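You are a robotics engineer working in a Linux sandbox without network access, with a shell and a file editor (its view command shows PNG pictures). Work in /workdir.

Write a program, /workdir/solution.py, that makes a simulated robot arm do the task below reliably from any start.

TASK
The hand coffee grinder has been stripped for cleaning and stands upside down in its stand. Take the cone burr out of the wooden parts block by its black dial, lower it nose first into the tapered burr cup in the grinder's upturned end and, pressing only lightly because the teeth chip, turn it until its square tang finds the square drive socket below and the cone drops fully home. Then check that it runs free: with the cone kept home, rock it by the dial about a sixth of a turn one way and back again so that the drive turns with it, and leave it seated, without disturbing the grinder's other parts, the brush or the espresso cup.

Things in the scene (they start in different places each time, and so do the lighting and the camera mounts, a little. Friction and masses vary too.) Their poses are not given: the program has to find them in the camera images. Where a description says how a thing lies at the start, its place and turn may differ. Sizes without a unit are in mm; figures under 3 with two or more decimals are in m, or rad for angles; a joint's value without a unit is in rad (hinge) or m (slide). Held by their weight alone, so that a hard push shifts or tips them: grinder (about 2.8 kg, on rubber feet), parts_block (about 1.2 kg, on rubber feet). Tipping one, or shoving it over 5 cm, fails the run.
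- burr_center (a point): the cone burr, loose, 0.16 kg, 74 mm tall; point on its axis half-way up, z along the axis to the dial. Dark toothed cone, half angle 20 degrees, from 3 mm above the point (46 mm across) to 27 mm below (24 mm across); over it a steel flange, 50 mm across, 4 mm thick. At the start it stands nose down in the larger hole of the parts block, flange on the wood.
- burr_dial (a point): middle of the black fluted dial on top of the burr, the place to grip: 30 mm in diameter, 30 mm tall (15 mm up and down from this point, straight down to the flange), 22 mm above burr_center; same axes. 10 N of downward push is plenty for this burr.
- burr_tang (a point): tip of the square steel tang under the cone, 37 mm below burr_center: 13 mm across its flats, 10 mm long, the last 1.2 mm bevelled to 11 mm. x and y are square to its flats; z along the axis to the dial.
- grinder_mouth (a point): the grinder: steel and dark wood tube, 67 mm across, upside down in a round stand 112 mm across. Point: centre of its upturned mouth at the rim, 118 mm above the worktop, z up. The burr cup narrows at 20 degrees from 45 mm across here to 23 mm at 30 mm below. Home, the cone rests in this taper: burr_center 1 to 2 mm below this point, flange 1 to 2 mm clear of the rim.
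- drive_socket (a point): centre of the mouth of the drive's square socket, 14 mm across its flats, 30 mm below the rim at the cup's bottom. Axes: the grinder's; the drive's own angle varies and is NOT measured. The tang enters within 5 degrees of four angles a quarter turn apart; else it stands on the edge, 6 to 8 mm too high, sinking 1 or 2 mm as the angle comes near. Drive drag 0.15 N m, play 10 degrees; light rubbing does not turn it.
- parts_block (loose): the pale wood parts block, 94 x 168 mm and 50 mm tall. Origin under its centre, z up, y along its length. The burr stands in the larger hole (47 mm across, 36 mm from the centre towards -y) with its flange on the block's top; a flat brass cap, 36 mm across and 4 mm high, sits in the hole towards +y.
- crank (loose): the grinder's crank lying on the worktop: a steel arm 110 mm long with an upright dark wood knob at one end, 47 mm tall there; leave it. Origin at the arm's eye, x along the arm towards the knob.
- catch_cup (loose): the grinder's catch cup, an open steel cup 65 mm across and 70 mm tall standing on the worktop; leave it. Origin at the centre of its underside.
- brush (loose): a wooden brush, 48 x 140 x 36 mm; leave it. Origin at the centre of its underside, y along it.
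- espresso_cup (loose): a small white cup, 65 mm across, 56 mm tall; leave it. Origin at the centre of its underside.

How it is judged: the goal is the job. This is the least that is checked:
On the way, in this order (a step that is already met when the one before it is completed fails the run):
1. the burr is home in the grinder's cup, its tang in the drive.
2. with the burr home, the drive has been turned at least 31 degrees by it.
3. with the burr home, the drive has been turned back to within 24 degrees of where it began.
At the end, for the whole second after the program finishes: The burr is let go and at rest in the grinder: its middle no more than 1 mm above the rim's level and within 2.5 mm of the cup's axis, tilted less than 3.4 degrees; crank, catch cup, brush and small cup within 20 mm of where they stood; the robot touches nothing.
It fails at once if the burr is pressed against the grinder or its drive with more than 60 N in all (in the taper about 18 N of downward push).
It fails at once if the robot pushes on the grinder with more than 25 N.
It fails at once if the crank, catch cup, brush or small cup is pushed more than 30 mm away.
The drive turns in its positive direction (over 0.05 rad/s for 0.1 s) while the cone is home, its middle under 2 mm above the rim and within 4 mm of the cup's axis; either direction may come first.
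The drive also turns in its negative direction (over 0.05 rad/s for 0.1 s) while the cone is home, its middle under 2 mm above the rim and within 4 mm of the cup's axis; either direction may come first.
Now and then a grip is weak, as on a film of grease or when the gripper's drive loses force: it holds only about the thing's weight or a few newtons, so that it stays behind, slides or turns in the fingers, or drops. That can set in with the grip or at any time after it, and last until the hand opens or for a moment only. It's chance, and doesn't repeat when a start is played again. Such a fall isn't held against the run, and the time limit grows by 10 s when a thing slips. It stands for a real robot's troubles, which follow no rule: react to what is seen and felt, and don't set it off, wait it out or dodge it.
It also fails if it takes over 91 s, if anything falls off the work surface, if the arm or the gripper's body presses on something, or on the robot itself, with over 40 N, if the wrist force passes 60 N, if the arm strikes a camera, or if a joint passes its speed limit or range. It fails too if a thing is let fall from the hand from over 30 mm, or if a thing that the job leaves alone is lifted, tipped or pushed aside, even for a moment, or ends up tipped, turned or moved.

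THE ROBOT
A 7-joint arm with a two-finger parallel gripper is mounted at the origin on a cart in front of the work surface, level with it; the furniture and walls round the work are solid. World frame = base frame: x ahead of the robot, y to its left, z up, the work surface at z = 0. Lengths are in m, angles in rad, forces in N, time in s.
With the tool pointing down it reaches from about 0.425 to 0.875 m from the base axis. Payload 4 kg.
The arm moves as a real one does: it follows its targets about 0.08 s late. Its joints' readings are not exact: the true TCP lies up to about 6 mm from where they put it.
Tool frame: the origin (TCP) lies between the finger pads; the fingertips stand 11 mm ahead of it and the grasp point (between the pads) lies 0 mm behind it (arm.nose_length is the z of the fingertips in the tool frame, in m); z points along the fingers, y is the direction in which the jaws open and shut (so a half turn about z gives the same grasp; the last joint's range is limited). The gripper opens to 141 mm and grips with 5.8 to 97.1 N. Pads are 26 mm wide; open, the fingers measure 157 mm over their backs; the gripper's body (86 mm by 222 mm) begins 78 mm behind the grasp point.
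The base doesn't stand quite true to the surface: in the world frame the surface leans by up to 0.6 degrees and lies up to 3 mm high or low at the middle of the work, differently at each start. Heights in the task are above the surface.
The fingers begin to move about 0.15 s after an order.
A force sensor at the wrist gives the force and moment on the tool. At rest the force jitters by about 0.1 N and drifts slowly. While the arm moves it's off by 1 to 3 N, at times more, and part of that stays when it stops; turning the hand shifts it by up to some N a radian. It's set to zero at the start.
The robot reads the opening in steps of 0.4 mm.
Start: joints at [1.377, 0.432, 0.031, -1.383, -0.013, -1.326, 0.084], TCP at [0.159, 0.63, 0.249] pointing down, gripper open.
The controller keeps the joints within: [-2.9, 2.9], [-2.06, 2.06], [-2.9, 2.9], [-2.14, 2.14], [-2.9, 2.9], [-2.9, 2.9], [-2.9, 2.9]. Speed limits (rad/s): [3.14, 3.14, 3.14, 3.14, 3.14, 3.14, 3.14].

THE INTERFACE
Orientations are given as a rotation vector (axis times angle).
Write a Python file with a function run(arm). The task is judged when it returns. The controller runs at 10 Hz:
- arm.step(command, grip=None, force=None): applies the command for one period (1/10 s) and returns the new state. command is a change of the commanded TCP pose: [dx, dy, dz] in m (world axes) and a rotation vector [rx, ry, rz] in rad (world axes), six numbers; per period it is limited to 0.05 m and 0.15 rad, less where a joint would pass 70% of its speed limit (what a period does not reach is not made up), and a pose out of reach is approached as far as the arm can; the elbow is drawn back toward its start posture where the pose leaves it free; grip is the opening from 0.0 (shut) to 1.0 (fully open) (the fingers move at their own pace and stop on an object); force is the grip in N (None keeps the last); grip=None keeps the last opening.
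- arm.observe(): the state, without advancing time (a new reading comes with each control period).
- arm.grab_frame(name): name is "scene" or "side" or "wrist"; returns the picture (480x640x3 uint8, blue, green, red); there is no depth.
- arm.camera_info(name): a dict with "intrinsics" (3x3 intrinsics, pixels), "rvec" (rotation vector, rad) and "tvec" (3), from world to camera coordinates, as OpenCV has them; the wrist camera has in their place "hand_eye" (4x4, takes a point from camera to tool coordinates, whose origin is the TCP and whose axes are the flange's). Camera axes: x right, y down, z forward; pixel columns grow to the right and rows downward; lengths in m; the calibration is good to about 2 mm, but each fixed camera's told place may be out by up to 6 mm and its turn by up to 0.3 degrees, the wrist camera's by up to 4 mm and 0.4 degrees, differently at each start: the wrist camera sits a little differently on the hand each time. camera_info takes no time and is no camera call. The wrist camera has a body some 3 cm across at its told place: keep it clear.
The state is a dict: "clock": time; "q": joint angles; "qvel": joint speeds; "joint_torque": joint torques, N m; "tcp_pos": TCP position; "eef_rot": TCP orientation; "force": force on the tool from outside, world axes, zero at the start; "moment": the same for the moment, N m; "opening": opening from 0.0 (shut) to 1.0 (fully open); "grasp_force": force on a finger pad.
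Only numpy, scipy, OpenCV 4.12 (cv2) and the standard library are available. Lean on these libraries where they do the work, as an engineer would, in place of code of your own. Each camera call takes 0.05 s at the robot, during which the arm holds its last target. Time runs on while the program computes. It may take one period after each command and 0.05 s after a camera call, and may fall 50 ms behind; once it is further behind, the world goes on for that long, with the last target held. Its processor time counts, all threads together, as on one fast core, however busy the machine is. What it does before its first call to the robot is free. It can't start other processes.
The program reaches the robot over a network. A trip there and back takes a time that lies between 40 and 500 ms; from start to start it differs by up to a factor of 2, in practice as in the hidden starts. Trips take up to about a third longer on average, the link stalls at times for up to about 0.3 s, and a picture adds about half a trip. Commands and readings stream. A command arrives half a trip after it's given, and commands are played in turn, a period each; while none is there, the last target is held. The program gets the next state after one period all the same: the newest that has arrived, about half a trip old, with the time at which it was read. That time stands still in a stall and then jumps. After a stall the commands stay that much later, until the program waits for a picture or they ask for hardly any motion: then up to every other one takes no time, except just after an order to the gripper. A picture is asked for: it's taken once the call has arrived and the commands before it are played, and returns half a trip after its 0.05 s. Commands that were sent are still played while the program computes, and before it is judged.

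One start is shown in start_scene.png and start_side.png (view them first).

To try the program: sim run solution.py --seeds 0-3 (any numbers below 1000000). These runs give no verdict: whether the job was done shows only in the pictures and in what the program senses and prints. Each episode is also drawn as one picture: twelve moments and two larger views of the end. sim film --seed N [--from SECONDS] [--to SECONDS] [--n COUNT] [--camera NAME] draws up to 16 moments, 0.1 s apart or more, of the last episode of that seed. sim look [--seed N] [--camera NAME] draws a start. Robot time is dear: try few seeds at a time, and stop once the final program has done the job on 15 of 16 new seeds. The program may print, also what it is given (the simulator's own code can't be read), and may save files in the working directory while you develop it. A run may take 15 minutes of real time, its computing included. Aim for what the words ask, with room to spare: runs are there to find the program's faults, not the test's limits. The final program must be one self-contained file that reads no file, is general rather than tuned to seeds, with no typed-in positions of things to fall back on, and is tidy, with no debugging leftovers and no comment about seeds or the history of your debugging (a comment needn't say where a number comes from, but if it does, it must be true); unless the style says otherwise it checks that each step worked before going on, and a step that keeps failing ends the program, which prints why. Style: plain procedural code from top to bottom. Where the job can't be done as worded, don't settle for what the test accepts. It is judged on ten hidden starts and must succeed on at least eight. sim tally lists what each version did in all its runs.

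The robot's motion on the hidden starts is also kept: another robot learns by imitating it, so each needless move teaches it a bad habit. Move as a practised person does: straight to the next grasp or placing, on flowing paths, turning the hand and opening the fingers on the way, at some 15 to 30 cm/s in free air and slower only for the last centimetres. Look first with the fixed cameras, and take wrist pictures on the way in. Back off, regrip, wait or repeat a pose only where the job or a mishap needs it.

View /workdir/start_scene.png

View /workdir/start_side.png

```bash
cd /workdir; ls -la; sim --help; sim run --help; sim look --help; sim film --help; nproc; python -V
```

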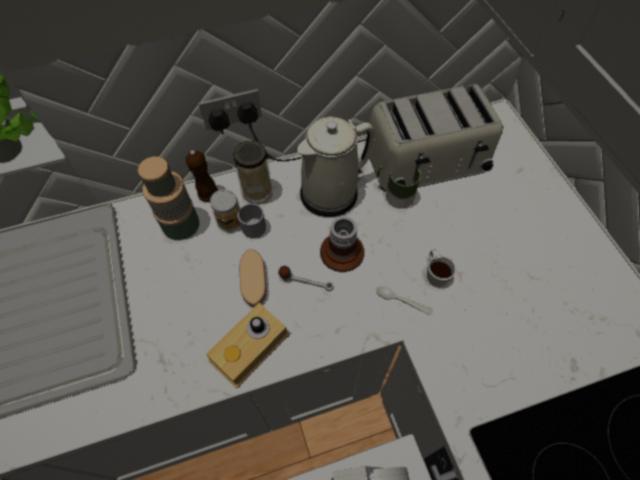

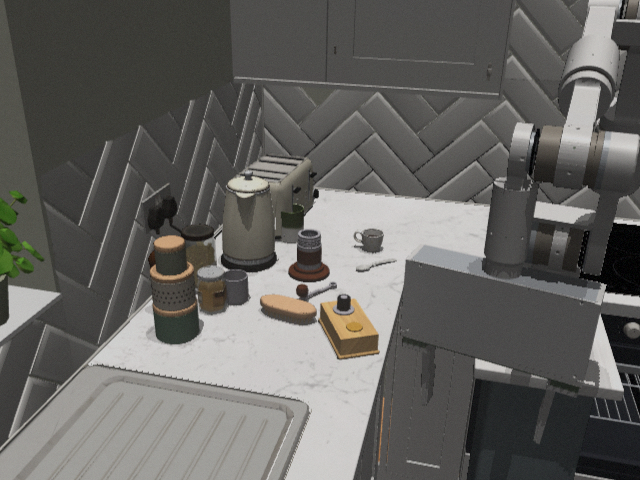

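```text
total 840
drwxr-xr-x  3 agent agent   4096 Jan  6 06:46 .
drwxr-xr-x 23 root  root    4096 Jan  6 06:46 ..
drwxr-xr-x  2 agent agent   4096 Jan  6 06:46 pics
-rw-r--r--  1 agent agent 340522 Jan  1  1970 start_scene.png
-rw-r--r--  1 agent agent 501673 Jan  1  1970 start_side.png
usage: sim [-h] {run,look,film,tally} ...

positional arguments:
  {run,look,film,tally}

options:
  -h, --help            show this help message and exit
usage: sim run [-h] [--seeds SEEDS] [--film] program

positional arguments:
  program

options:
  -h, --help     show this help message and exit
  --seeds SEEDS
  --film
usage: sim look [-h] [--seed SEED] [--camera CAMERA]

options:
  -h, --help       show this help message and exit
  --seed SEED
  --camera CAMERA
usage: sim film [-h] [--seed SEED] [--from START] [--to STOP] [--n N]
                [--camera CAMERA]

options:
  -h, --help       show this help message and exit
  --seed SEED
  --from START
  --to STOP
  --n N
  --camera CAMERA
4
Python 3.13.15
```

```bash
cd /workdir; ls pics; for s in 1 2 3; do sim look --seed $s; done; sim look --seed 1 --camera wrist; ls pics
cat > probe.py <<'E'
import numpy as np, cv2, pickle, time
def run(arm):
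    s=arm.observe(); print(s)
    d={'s':s}
    for n in ('scene','side','wrist'):
        d[n]=arm.grab_frame(n); d[n+'_i']=arm.camera_info(n); print(n,d[n+'_i'],arm.observe()['clock'])
    print([a for a in dir(arm) if not a.startswith('_')], arm.nose_length)
    pickle.dump(d,open('data/p_%d.pkl'%(time.time()*1000),'wb'))
E
mkdir -p data; time sim run probe.py --seeds 0-1; ls data pics
```

```text
picture: /workdir/pics/look_1.png
picture: /workdir/pics/look_2.png
picture: /workdir/pics/look_3.png
picture: /workdir/pics/look_4.png
look_1.png
look_2.png
look_3.png
look_4.png
seed 0: ran (2.17 s)
  peaks (forces smoothed over 0.04 s; joint_speed as a share of its limit): {'wrist_N': 0.02, 'joint_speed': 0.0}
  printed:
    {'clock': 0.0, 'q': array([ 1.37531597,  0.43251874,  0.03415908, -1.38815125, -0.01322674,
           -1.32397849,  0.0857305 ]), 'qvel': array([-1.37564958e-03, -1.06228116e-03, -1.26445551e-03,  1.80248730e-04,
            1.11628904e-04,  1.20416736e-03, -6.80445757e-05]), 'joint_torque': array([-2.86744915e-01, -4.41712688e+01, -2.09798740e+00,  1.47128954e+01,
           -1.62905156e+00, -1.22580239e-01,  1.86768690e-02]), 'tcp_pos': array([0.15761972, 0.62927398, 0.24723031]), 'eef_rot': array([ 2.47745923,  1.93046318, -0.00483406]), 'force': array([0., 0., 0.]), 'moment': array([-0.00139752, -0.00090397, -0.0021021 ]), 'grasp_force': 0.0, 'opening': 1.0007116424708227}
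    scene {'intrinsics': array([[468.26182923,   0.        , 317.25750622],
           [  0.        , 468.26182923, 252.2395343 ],
           [  0.        ,   0.        ,   1.        ]]), 'rvec': array([ 1.58571954, -2.27748768,  0.57522388]), 'tvec': array([0.07869572, 0.5279722 , 0.88384864])} 0.2
    side {'intrinsics': array([[630.04289443,   0.        , 316.38372457],
           [  0.        , 630.04289443, 245.03211218],
           [  0.        ,   0.        ,   1.        ]]), 'rvec': array([ 0.27568647, -2.54192719,  1.59001074]), 'tvec': array([0.51934064, 0.18292221, 1.46009384])} 0.4833
    wrist {'intrinsics': array([[356.15503482,   0.        , 318.19997814],
           [  0.        , 356.15503482, 238.99664967],
           [  0.        ,   0.        ,   1.        ]]), 'hand_eye': array([[-1.18109966e-04, -9.69854650e-01, -2.43684107e-01,
             7.85193358e-02],
           [ 9.99999344e-01,  1.63023266e-04, -1.13351160e-03,
            -5.67167214e-03],
           [ 1.13906767e-03, -2.43684081e-01,  9.69853995e-01,
            -1.85130797e-01],
           [ 0.00000000e+00,  0.00000000e+00,  0.00000000e+00,
             1.00000000e+00]])} 0.7833
    ['IKError', 'camera_info', 'grab_frame', 'nose_length', 'observe', 'step'] 0.011
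seed 1: ran (2.11 s)
  peaks (forces smoothed over 0.04 s; joint_speed as a share of its limit): {'wrist_N': 0.43, 'joint_speed': 0.0}
  printed:
    {'clock': 0.0, 'q': array([ 1.38032141,  0.43251494,  0.03420971, -1.38340496, -0.0131754 ,
           -1.32655021,  0.08583723]), 'qvel': array([-9.30997110e-03, -4.61165698e-04, -4.85043492e-03,  1.43284390e-03,
           -3.58197862e-03,  9.95016852e-04, -1.12918908e-05]), 'joint_torque': array([-3.92150527e-01, -4.38919589e+01, -1.89745040e+00,  1.88917046e+01,
           -1.62603520e+00, -3.98248563e-02,  1.80958574e-02]), 'tcp_pos': array([0.15465654, 0.63132128, 0.24927011]), 'eef_rot': array([-2.47283388e+00, -1.93655429e+00,  2.38756106e-03]), 'force': array([0., 0., 0.]), 'moment': array([ 0.00207437, -0.00474607,  0.00140417]), 'grasp_force': 0.0, 'opening': 1.0007116424708227}
    scene {'intrinsics': array([[468.26182923,   0.        , 317.25750622],
           [  0.        , 468.26182923, 252.2395343 ],
           [  0.        ,   0.        ,   1.        ]]), 'rvec': array([ 1.65217043, -2.22440975,  0.58937934]), 'tvec': array([0.08733214, 0.55537794, 0.8728636 ])} 0.1917
    side {'intrinsics': array([[630.04289443,   0.        , 316.38372457],
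           [  0.        , 630.04289443, 245.03211218],
           [  0.        ,   0.        ,   1.        ]]), 'rvec': array([ 0.27305569, -2.56691006,  1.58966435]), 'tvec': array([0.51639188, 0.18202298, 1.48194182])} 0.4583
    wrist {'intrinsics': array([[356.15503482,   0.        , 318.19997814],
           [  0.        , 356.15503482, 238.99664967],
           [  0.        ,   0.        ,   1.        ]]), 'hand_eye': array([[-1.18109966e-04, -9.69854650e-01, -2.43684107e-01,
             7.85195943e-02],
           [ 9.99999344e-01,  1.63023266e-04, -1.13351160e-03,
            -5.67421269e-03],
           [ 1.13906767e-03, -2.43684081e-01,  9.69853995e-01,
            -1.85131465e-01],
           [ 0.00000000e+00,  0.00000000e+00,  0.00000000e+00,
             1.00000000e+00]])} 0.7417
    ['IKError', 'camera_info', 'grab_frame', 'nose_length', 'observe', 'step'] 0.011
2 run
data:
p_1799218058876.pkl
p_1799218060874.pkl

pics:
look_1.png
look_2.png
look_3.png
look_4.png

real	0m10.602s
user	0m0.042s
sys	0m0.009s
```

View /workdir/pics/look_1.png

View /workdir/pics/look_2.png

View /workdir/pics/look_3.png

View /workdir/pics/look_4.png

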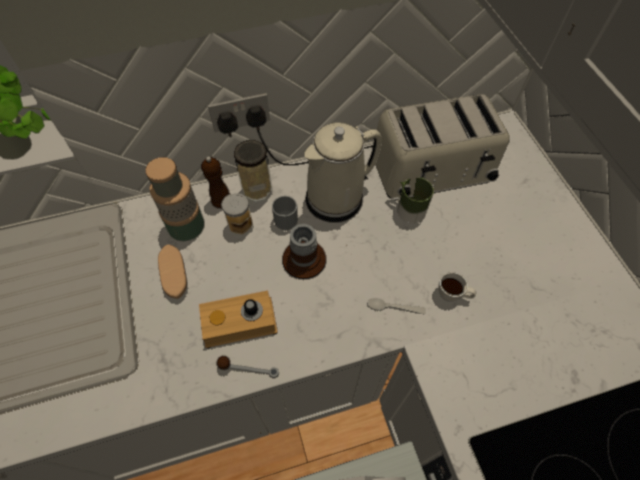

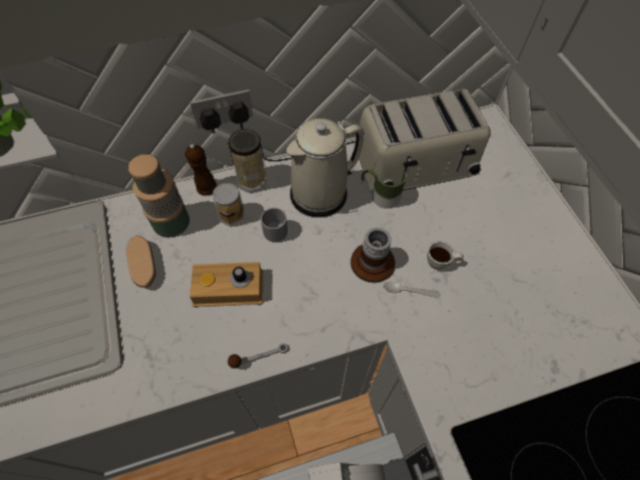

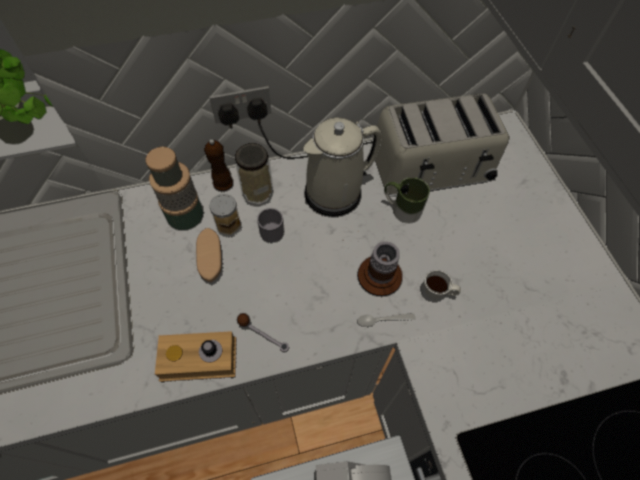

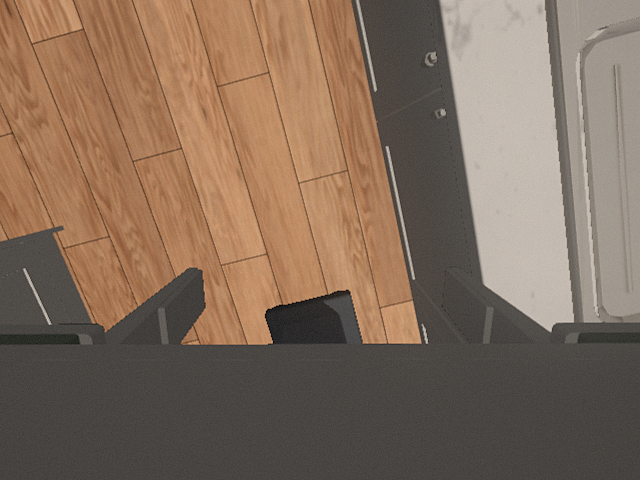

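```bash
cd /workdir; sed -i '/print/d' probe.py; cat > probe.py <<'E'
import numpy as np, cv2, pickle, time
def run(arm):
    d={'s':arm.observe()}
    for n in ('scene','side','wrist'):
        d[n]=arm.grab_frame(n); d[n+'_i']=arm.camera_info(n)
    print(arm.observe()['clock'])
    pickle.dump(d,open('data/p_%d.pkl'%(time.time()*1000),'wb'))
E
sim run probe.py --seeds 2-13 | grep -v peaks | paste - - -; ls data
cat > v.py <<'E'
import numpy as np, cv2, pickle, glob
fs=sorted(glob.glob('data/p_*.pkl'))
D=[pickle.load(open(f,'rb')) for f in fs]
def top(d,n,z):
    i=d[n+'_i'];R=cv2.Rodrigues(i['rvec'])[0];K=i['intrinsics']
    ys,xs=np.meshgrid(np.arange(0.5,-0.4,-0.002),np.arange(1.0,0.3,-0.002))
    P=np.stack([xs,ys,xs*0+z],-1)@R.T+i['tvec'];u=P@K.T;u=(u[...,:2]/u[...,2:]).astype('f4')
    return cv2.remap(d[n],u,None,cv2.INTER_LINEAR)
T=[top(d,'scene',0) for d in D[:12]]
cv2.imwrite('t.png',np.vstack([np.hstack(T[i:i+4]) for i in (0,4,8)]))
T=[d['side'][140:400,110:450] for d in D[:12]]
cv2.imwrite('t2.png',cv2.resize(np.vstack([np.hstack(T[i:i+4]) for i in (0,4,8)]),None,fx=1.3,fy=1.3))
for n in('scene','side'):
    i=D[0][n+'_i'];R=cv2.Rodrigues(i['rvec'])[0];print(-R.T@i['tvec'])
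E
python v.py
```

View /workdir/t.png

View /workdir/t2.png

```text
seed 2: ran (1.92 s)	  printed:	    0.5667
seed 3: ran (2.18 s)	  printed:	    0.8
seed 4: ran (2.26 s)	  printed:	    0.875
seed 5: ran (2.03 s)	  printed:	    0.6667
seed 6: ran (1.97 s)	  printed:	    0.6083
seed 7: ran (2.16 s)	  printed:	    0.7833
seed 8: ran (2.09 s)	  printed:	    0.725
seed 9: ran (2.14 s)	  printed:	    0.725
seed 10: ran (2.25 s)	  printed:	    0.85
seed 11: ran (1.92 s)	  printed:	    0.575
seed 12: ran (2.31 s)	  printed:	    0.9167
seed 13: ran (1.97 s)	  printed:	    0.6083
12 run		
p_1799218058876.pkl
p_1799218060874.pkl
p_1799218108265.pkl
p_1799218108905.pkl
p_1799218111680.pkl
p_1799218112237.pkl
p_1799218120300.pkl
p_1799218121828.pkl
p_1799218125180.pkl
p_1799218125573.pkl
p_1799218131721.pkl
p_1799218133719.pkl
p_1799218136562.pkl
p_1799218137319.pkl
[0.07165405 0.06783164 1.03355067]
[0.24482684 1.3262662  0.82281363]
```

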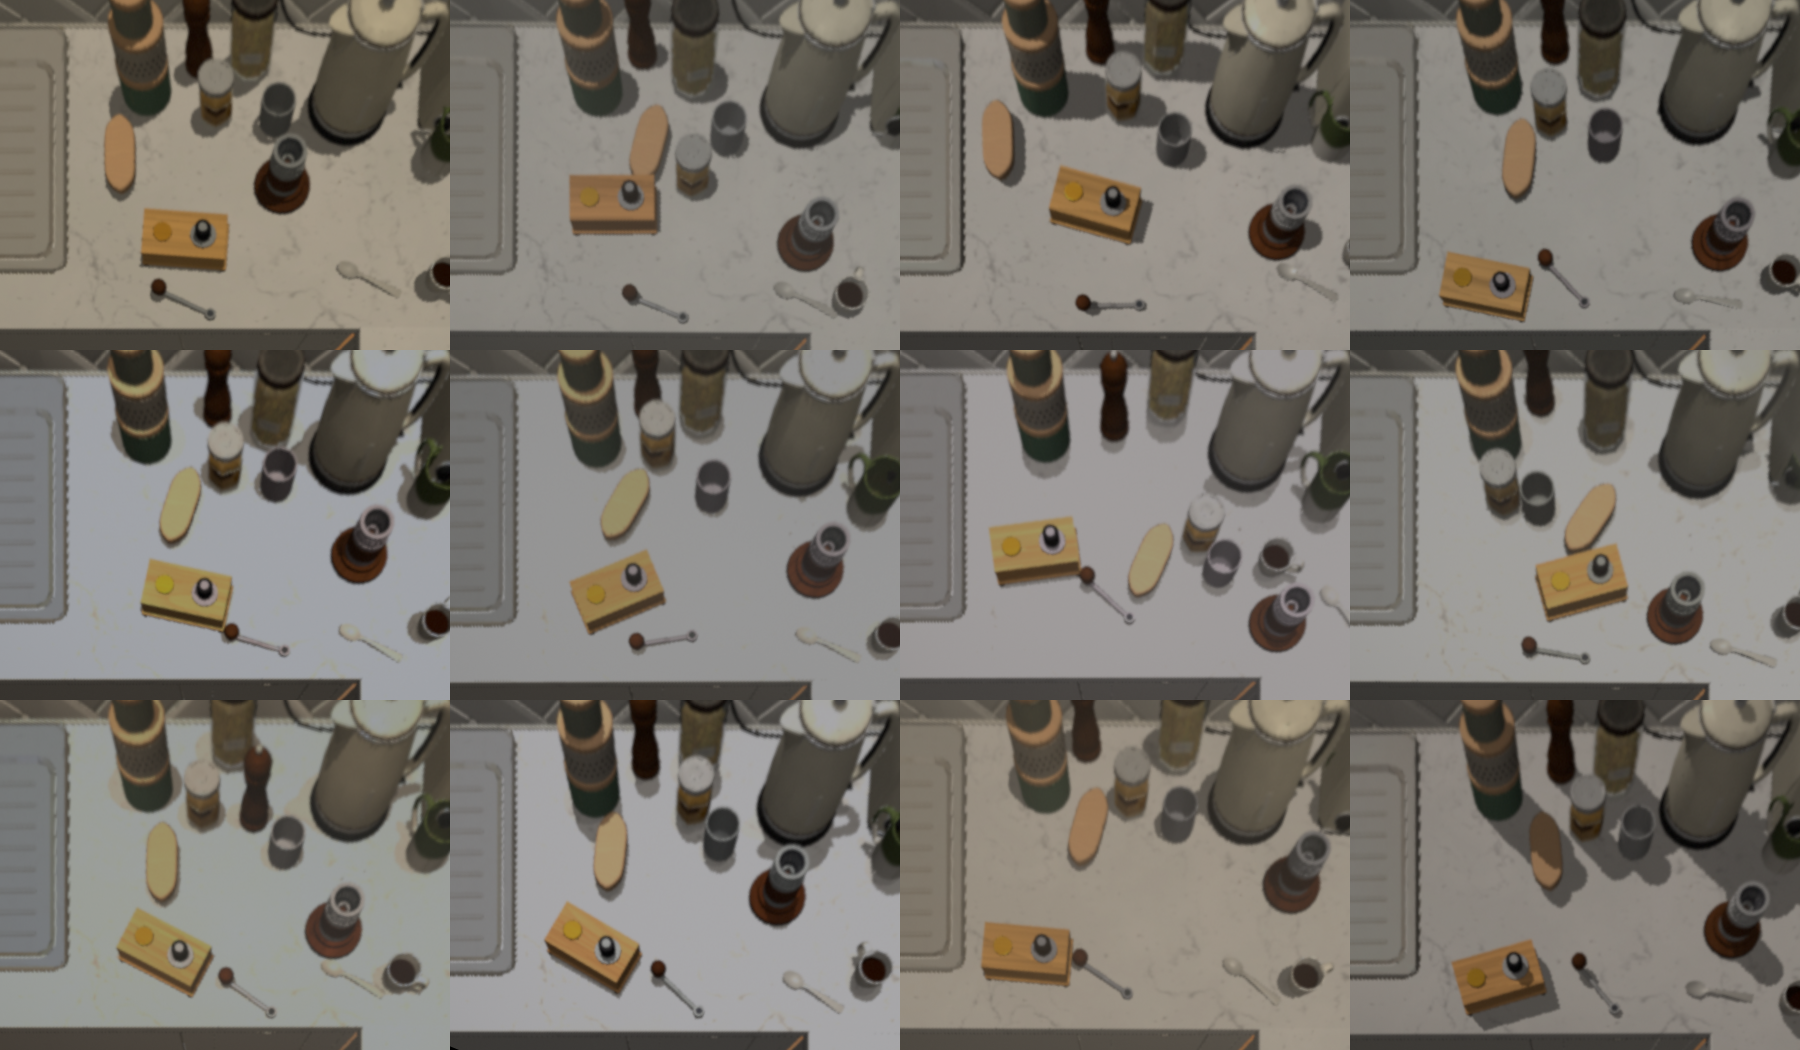

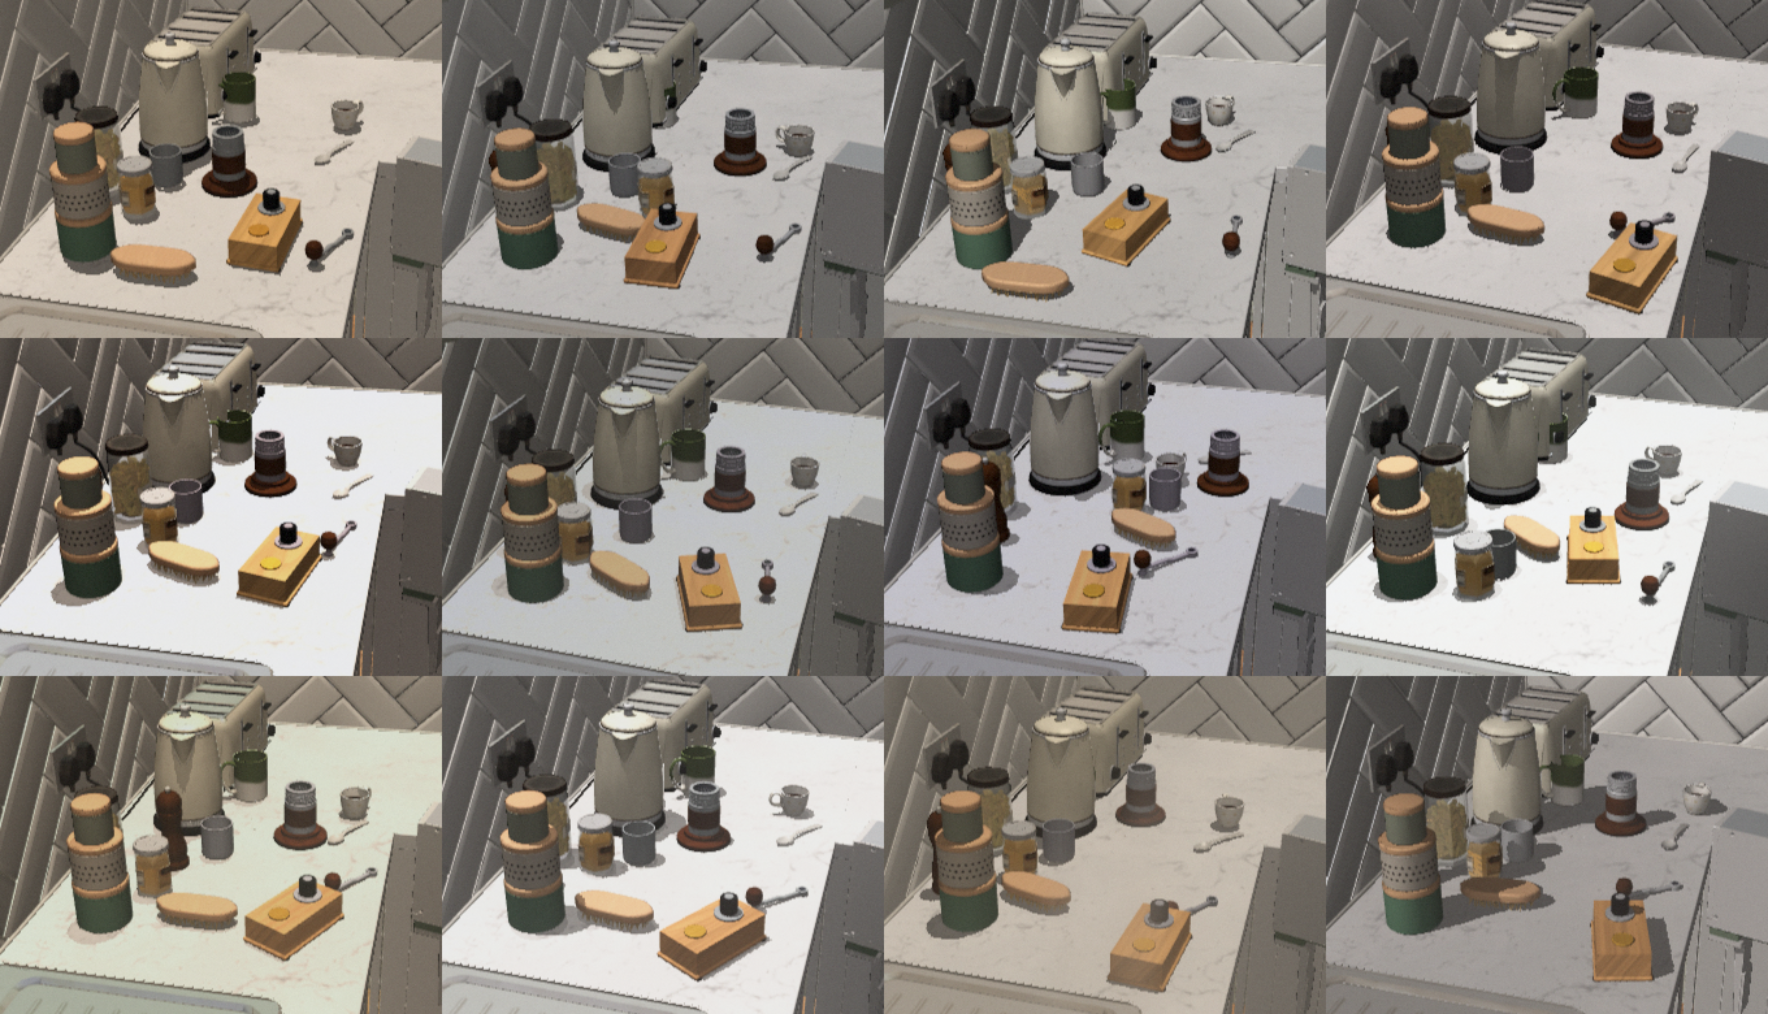

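```bash
cd /workdir; cat > v.py <<'E'
import numpy as np, cv2, pickle, glob
fs=sorted(glob.glob('data/p_*.pkl'))
D=[pickle.load(open(f,'rb')) for f in fs]
d=D[2]
a=cv2.resize(d['side'][170:370,230:430],None,fx=4,fy=4,interpolation=cv2.INTER_CUBIC)
b=cv2.resize(d['scene'][170:370,200:400],None,fx=4,fy=4,interpolation=cv2.INTER_CUBIC)
cv2.imwrite('t.png',np.hstack([a,b]))
T=[d['wrist'][230:370] for d in D[:14]]
cv2.imwrite('t2.png',np.vstack([np.hstack(T[i:i+2]) for i in range(0,14,2)]))
for d in D: print(d['s']['tcp_pos'].round(4),d['s']['q'].round(4), d['wrist_i']['hand_eye'][:3,3].round(4),d['wrist_i']['intrinsics'][0])
E
python v.py
```

View /workdir/t.png

View /workdir/t2.png

```text
[0.1547 0.6313 0.2493] [ 1.3803  0.4325  0.0342 -1.3834 -0.0132 -1.3266  0.0858] [ 0.0785 -0.0057 -0.1851] [356.15503482   0.         318.19997814]
[0.1576 0.6293 0.2472] [ 1.3753  0.4325  0.0342 -1.3882 -0.0132 -1.324   0.0857] [ 0.0785 -0.0057 -0.1851] [356.15503482   0.         318.19997814]
[0.1586 0.6314 0.2493] [ 1.3743  0.4325  0.0342 -1.3834 -0.0132 -1.3236  0.0856] [ 0.0785 -0.0057 -0.1851] [356.15503482   0.         318.19997814]
[0.1577 0.6305 0.2491] [ 1.3738  0.4325  0.0342 -1.3834 -0.0099 -1.3264  0.0853] [ 0.0785 -0.0057 -0.1851] [356.15503482   0.         318.19997814]
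[0.158  0.6316 0.2493] [ 1.3754  0.4325  0.0342 -1.3834 -0.0132 -1.3236  0.0857] [ 0.0785 -0.0057 -0.1851] [356.15503482   0.         318.19997814]
[0.1535 0.6296 0.247 ] [ 1.3799  0.4325  0.0342 -1.3882 -0.0099 -1.3254  0.086 ] [ 0.0785 -0.0057 -0.1851] [356.15503482   0.         318.19997814]
[0.1551 0.6322 0.2461] [ 1.3799  0.4374  0.0342 -1.3834 -0.0132 -1.3239  0.0858] [ 0.0785 -0.0057 -0.1851] [356.15503482   0.         318.19997814]
[0.1589 0.6313 0.2493] [ 1.3738  0.4325  0.0343 -1.3834 -0.0132 -1.3236  0.0855] [ 0.0785 -0.0057 -0.1851] [356.15503482   0.         318.19997814]
[0.1545 0.6294 0.2472] [ 1.3801  0.4325  0.0342 -1.3882 -0.0133 -1.3258  0.0859] [ 0.0785 -0.0057 -0.1851] [356.15503482   0.         318.19997814]
[0.1548 0.6297 0.2442] [ 1.3798  0.4373  0.0342 -1.3881 -0.0133 -1.325   0.0859] [ 0.0785 -0.0057 -0.1851] [356.15503482   0.         318.19997814]
[0.1543 0.6302 0.2472] [ 1.3804  0.4325  0.0343 -1.3881 -0.0131 -1.3237  0.086 ] [ 0.0785 -0.0057 -0.1851] [356.15503482   0.         318.19997814]
[0.1574 0.6289 0.244 ] [ 1.3738  0.4373  0.0342 -1.3881 -0.0099 -1.3249  0.0855] [ 0.0785 -0.0057 -0.1851] [356.15503482   0.         318.19997814]
[0.1576 0.6302 0.2491] [ 1.3738  0.4325  0.0342 -1.3834 -0.0098 -1.3273  0.0852] [ 0.0785 -0.0057 -0.1851] [356.15503482   0.         318.19997814]
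[0.1545 0.6302 0.2472] [ 1.3803  0.4325  0.0342 -1.3882 -0.0134 -1.3236  0.0859] [ 0.0785 -0.0057 -0.1851] [356.15503482   0.         318.19997814]
```

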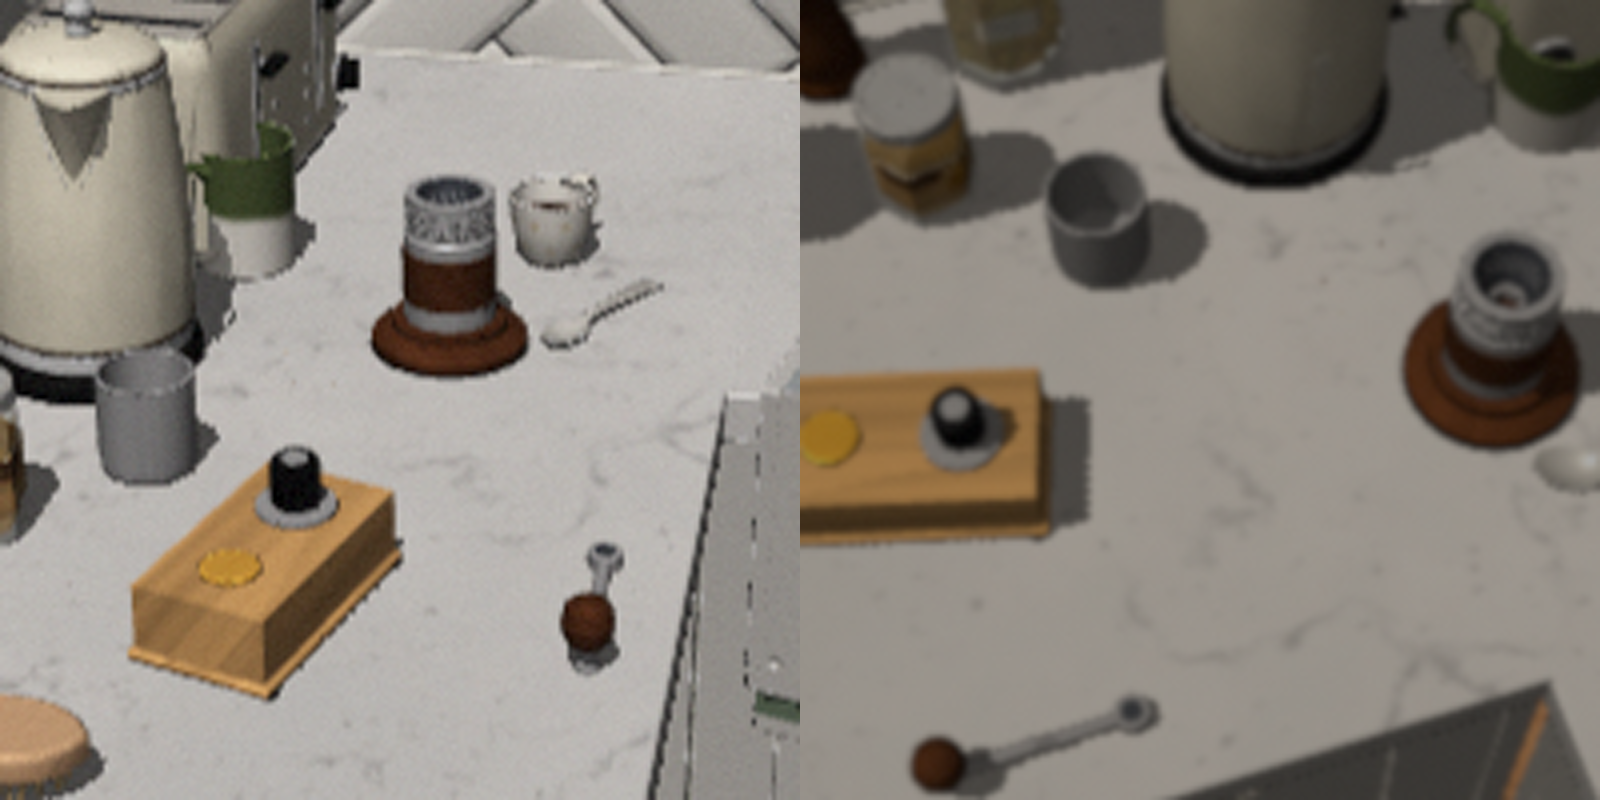

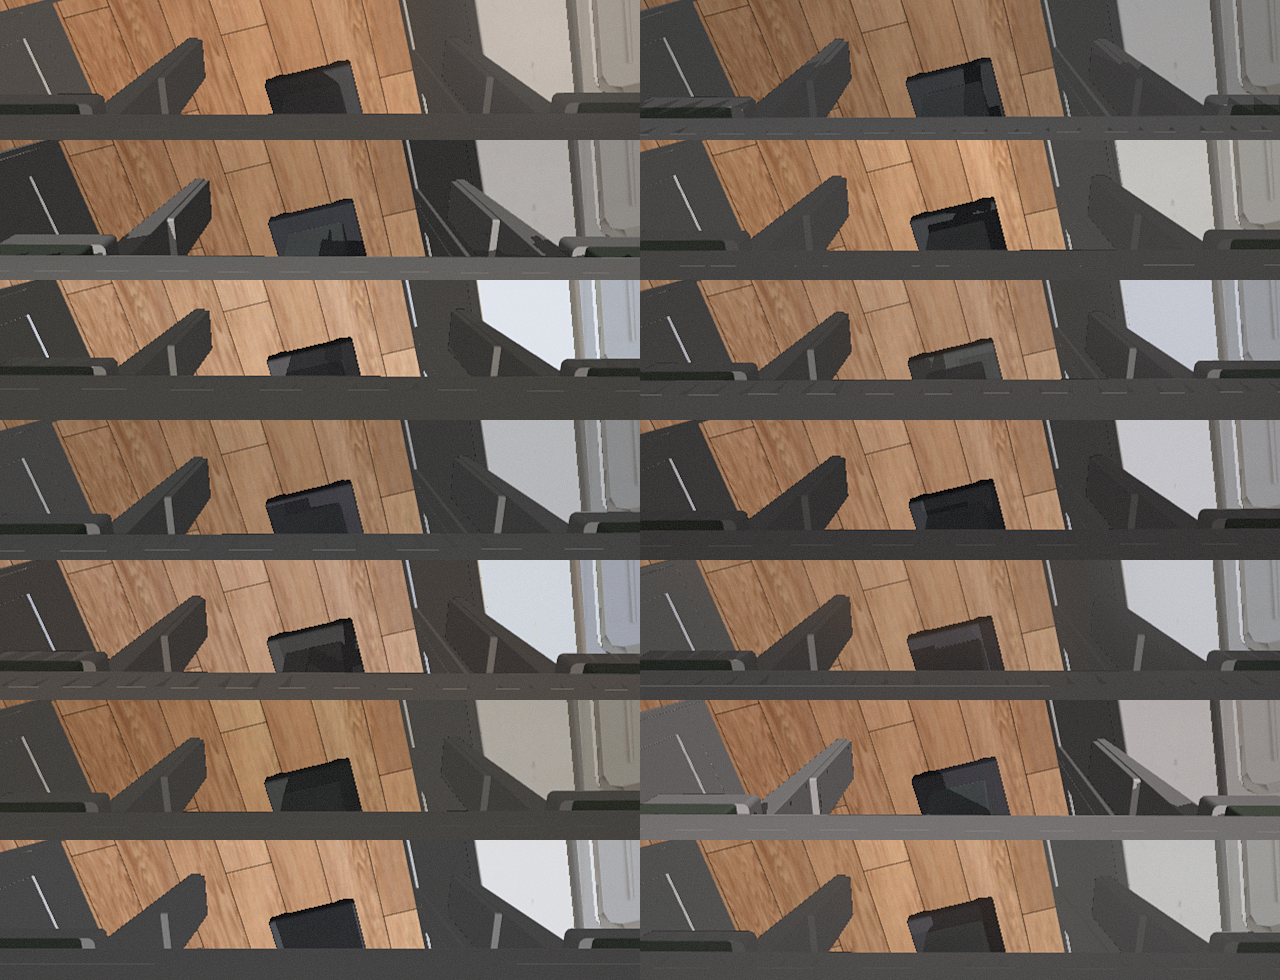

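```bash
cd /workdir; cat > coarse.py <<'E'
import numpy as np, cv2
from scipy.spatial.transform import Rotation as Rot
BLACK, STEEL, SHADE = (.1, .1, .1), (.7, .7, .7), (.3, .3, .3)
WOOD, BROWN, WHITE = (.35, .65, .9), (.1, .17, .4), (1., 1., 1.)
BURR_LOOK = [(.015, .062, 55, BLACK), (.015, .069, 55, BLACK), (.015, .076, 55, BLACK),
             (.003, .084, 160, STEEL), (.021, .054, 90, STEEL), (.032, .050, 110, WOOD), (.039, .050, 110, WOOD)]
GRINDER_LOOK = [(.049, .012, 100, BROWN), (.033, .048, 60, BROWN), (.033, .064, 60, BROWN), (.033, .086, 60, STEEL),
                (.033, .105, 60, STEEL), (.028, .118, 160, STEEL), (.066, .0, 90, WHITE)]
def fixed_view(image, info):
    R = Rot.from_rotvec(info["rvec"]).as_matrix()
    return image, info["intrinsics"], R, -R.T @ info["tvec"]
def project(view, pts):
    _, K, R, eye = view
    p = (pts - eye) @ (K @ R).T
    return p[..., :2] / p[..., 2:]
def sample(image, uv):
    return cv2.remap(image, uv.astype(np.float32), None, cv2.INTER_LINEAR, borderMode=cv2.BORDER_REPLICATE).astype(np.float32)
def likeness(views, look, xy):
    total = 0
    for view in views:
        facing = np.arctan2(view[3][1] - xy[:, 1], view[3][0] - xy[:, 0])[:, None]
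        r, z, span = np.repeat([ring[:3] for ring in look], 7, axis=0).T
        a = facing + np.radians(span) * np.tile(np.linspace(-1, 1, 7), len(look))
        pts = np.stack([xy[:, :1] + r * np.cos(a), xy[:, 1:] + r * np.sin(a), z + 0 * a], -1)
        seen = sample(view[0], project(view, pts))
        want = np.repeat([ring[3] for ring in look], 7, axis=0)[None]
        mix = np.array([[1/3,1/3,1/3],[-1.,0,1],[0,-1,1]]).T
        seen, want = [(c - c.mean(1, keepdims=True)) @ mix for c in (seen, want)]
        total += (seen * want).sum((1, 2)) / np.sqrt(((seen ** 2).sum((1, 2)) + 2000) * (want ** 2).sum())
    return total / len(views)
def grid(x0, x1, y0, y1, step):
    return np.mgrid[x0:x1:step, y0:y1:step].reshape(2, -1).T
def find_coarse(views, look):
    xy = grid(.35, .85, -.5, .5, .007)
    dark_z = look[1][1]
    pts = np.c_[xy, np.full(len(xy), dark_z)][:, None]
    for view in views:
        grey = sample(view[0], project(view, pts))[:, 0].mean(1)
        keep = grey < .75 * np.median(view[0][200:400,200:400])
        xy, pts = xy[keep], pts[keep]
    s = likeness(views, look, xy)
    x, y = xy[s.argmax()]
    second = s[np.hypot(*(xy-[x,y]).T)>.04].max()
    n=len(xy)
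    xy = grid(x - .008, x + .008, y - .008, y + .008, .001)
    s = likeness(views, look, xy)
    return xy[s.argmax()], s.max(), second, n
E
cat > v.py <<'E'
import pickle,glob,time
from coarse import *
T=[]
for f in sorted(glob.glob('data/p_*.pkl')):
    d=pickle.load(open(f,'rb'));V=[fixed_view(d[n],d[n+'_i']) for n in('scene','side')]
    t=time.time();b=find_coarse(V,BURR_LOOK);g=find_coarse(V,GRINDER_LOOK)
    print(b[0].round(3),np.round(b[1:],2),g[0].round(3),np.round(g[1:],2),round(time.time()-t,3))
    row=[]
    for v in V:
        for p in (np.r_[b[0],.084],np.r_[g[0],.118]):
            u=project(v,p);c=cv2.resize(cv2.getRectSubPix(v[0],(61,61),tuple(u)),None,fx=3,fy=3);cv2.circle(c,(91,91),2,(0,0,255),-1);row.append(c)
    T.append(np.hstack(row))
cv2.imwrite('t.png',np.vstack([np.hstack(T[i:i+2]) for i in range(0,14,2)]))
E
python v.py
```

View /workdir/t.png

```text
[0.506 0.093] [9.500e-01 4.900e-01 2.192e+03] [ 0.626 -0.064] [7.800e-01 5.000e-01 2.194e+03] 0.107
[0.579 0.136] [9.40e-01 4.70e-01 2.09e+03] [ 0.515 -0.203] [7.300e-01 4.500e-01 2.023e+03] 0.11
[0.576 0.074] [9.100e-01 4.600e-01 1.668e+03] [ 0.544 -0.248] [7.300e-01 4.800e-01 1.618e+03] 0.1
[0.412 0.188] [9.600e-01 5.500e-01 2.063e+03] [ 0.513 -0.24 ] [7.900e-01 4.900e-01 2.032e+03] 0.098
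[0.491 0.09 ] [9.400e-01 5.500e-01 2.258e+03] [ 0.589 -0.215] [7.700e-01 5.400e-01 2.237e+03] 0.12
[0.524 0.13 ] [9.800e-01 5.100e-01 2.018e+03] [ 0.564 -0.227] [7.700e-01 5.100e-01 2.002e+03] 0.095
[0.588 0.189] [9.200e-01 4.700e-01 2.195e+03] [ 0.449 -0.254] [7.800e-01 5.000e-01 2.129e+03] 0.112
[0.539 0.002] [9.600e-01 4.600e-01 2.049e+03] [ 0.473 -0.152] [7.200e-01 5.600e-01 2.002e+03] 0.092
[0.468 0.134] [7.200e-01 5.200e-01 1.966e+03] [ 0.532 -0.168] [7.000e-01 4.900e-01 1.989e+03] 0.094
[0.481 0.183] [8.400e-01 4.000e-01 2.357e+03] [ 0.609 -0.135] [6.000e-01 4.400e-01 2.299e+03] 0.108
[0.477 0.206] [9.600e-01 5.100e-01 1.865e+03] [ 0.629 -0.276] [7.200e-01 4.100e-01 1.818e+03] 0.089
[0.457 0.168] [7.400e-01 4.500e-01 1.911e+03] [ 0.548 -0.261] [7.300e-01 4.000e-01 2.035e+03] 0.086
[0.542 0.164] [9.700e-01 4.600e-01 2.105e+03] [ 0.436 -0.024] [8.200e-01 5.100e-01 2.108e+03] 0.067
[0.481 0.163] [9.600e-01 5.400e-01 2.162e+03] [ 0.568 -0.291] [8.300e-01 5.400e-01 2.118e+03] 0.069
```

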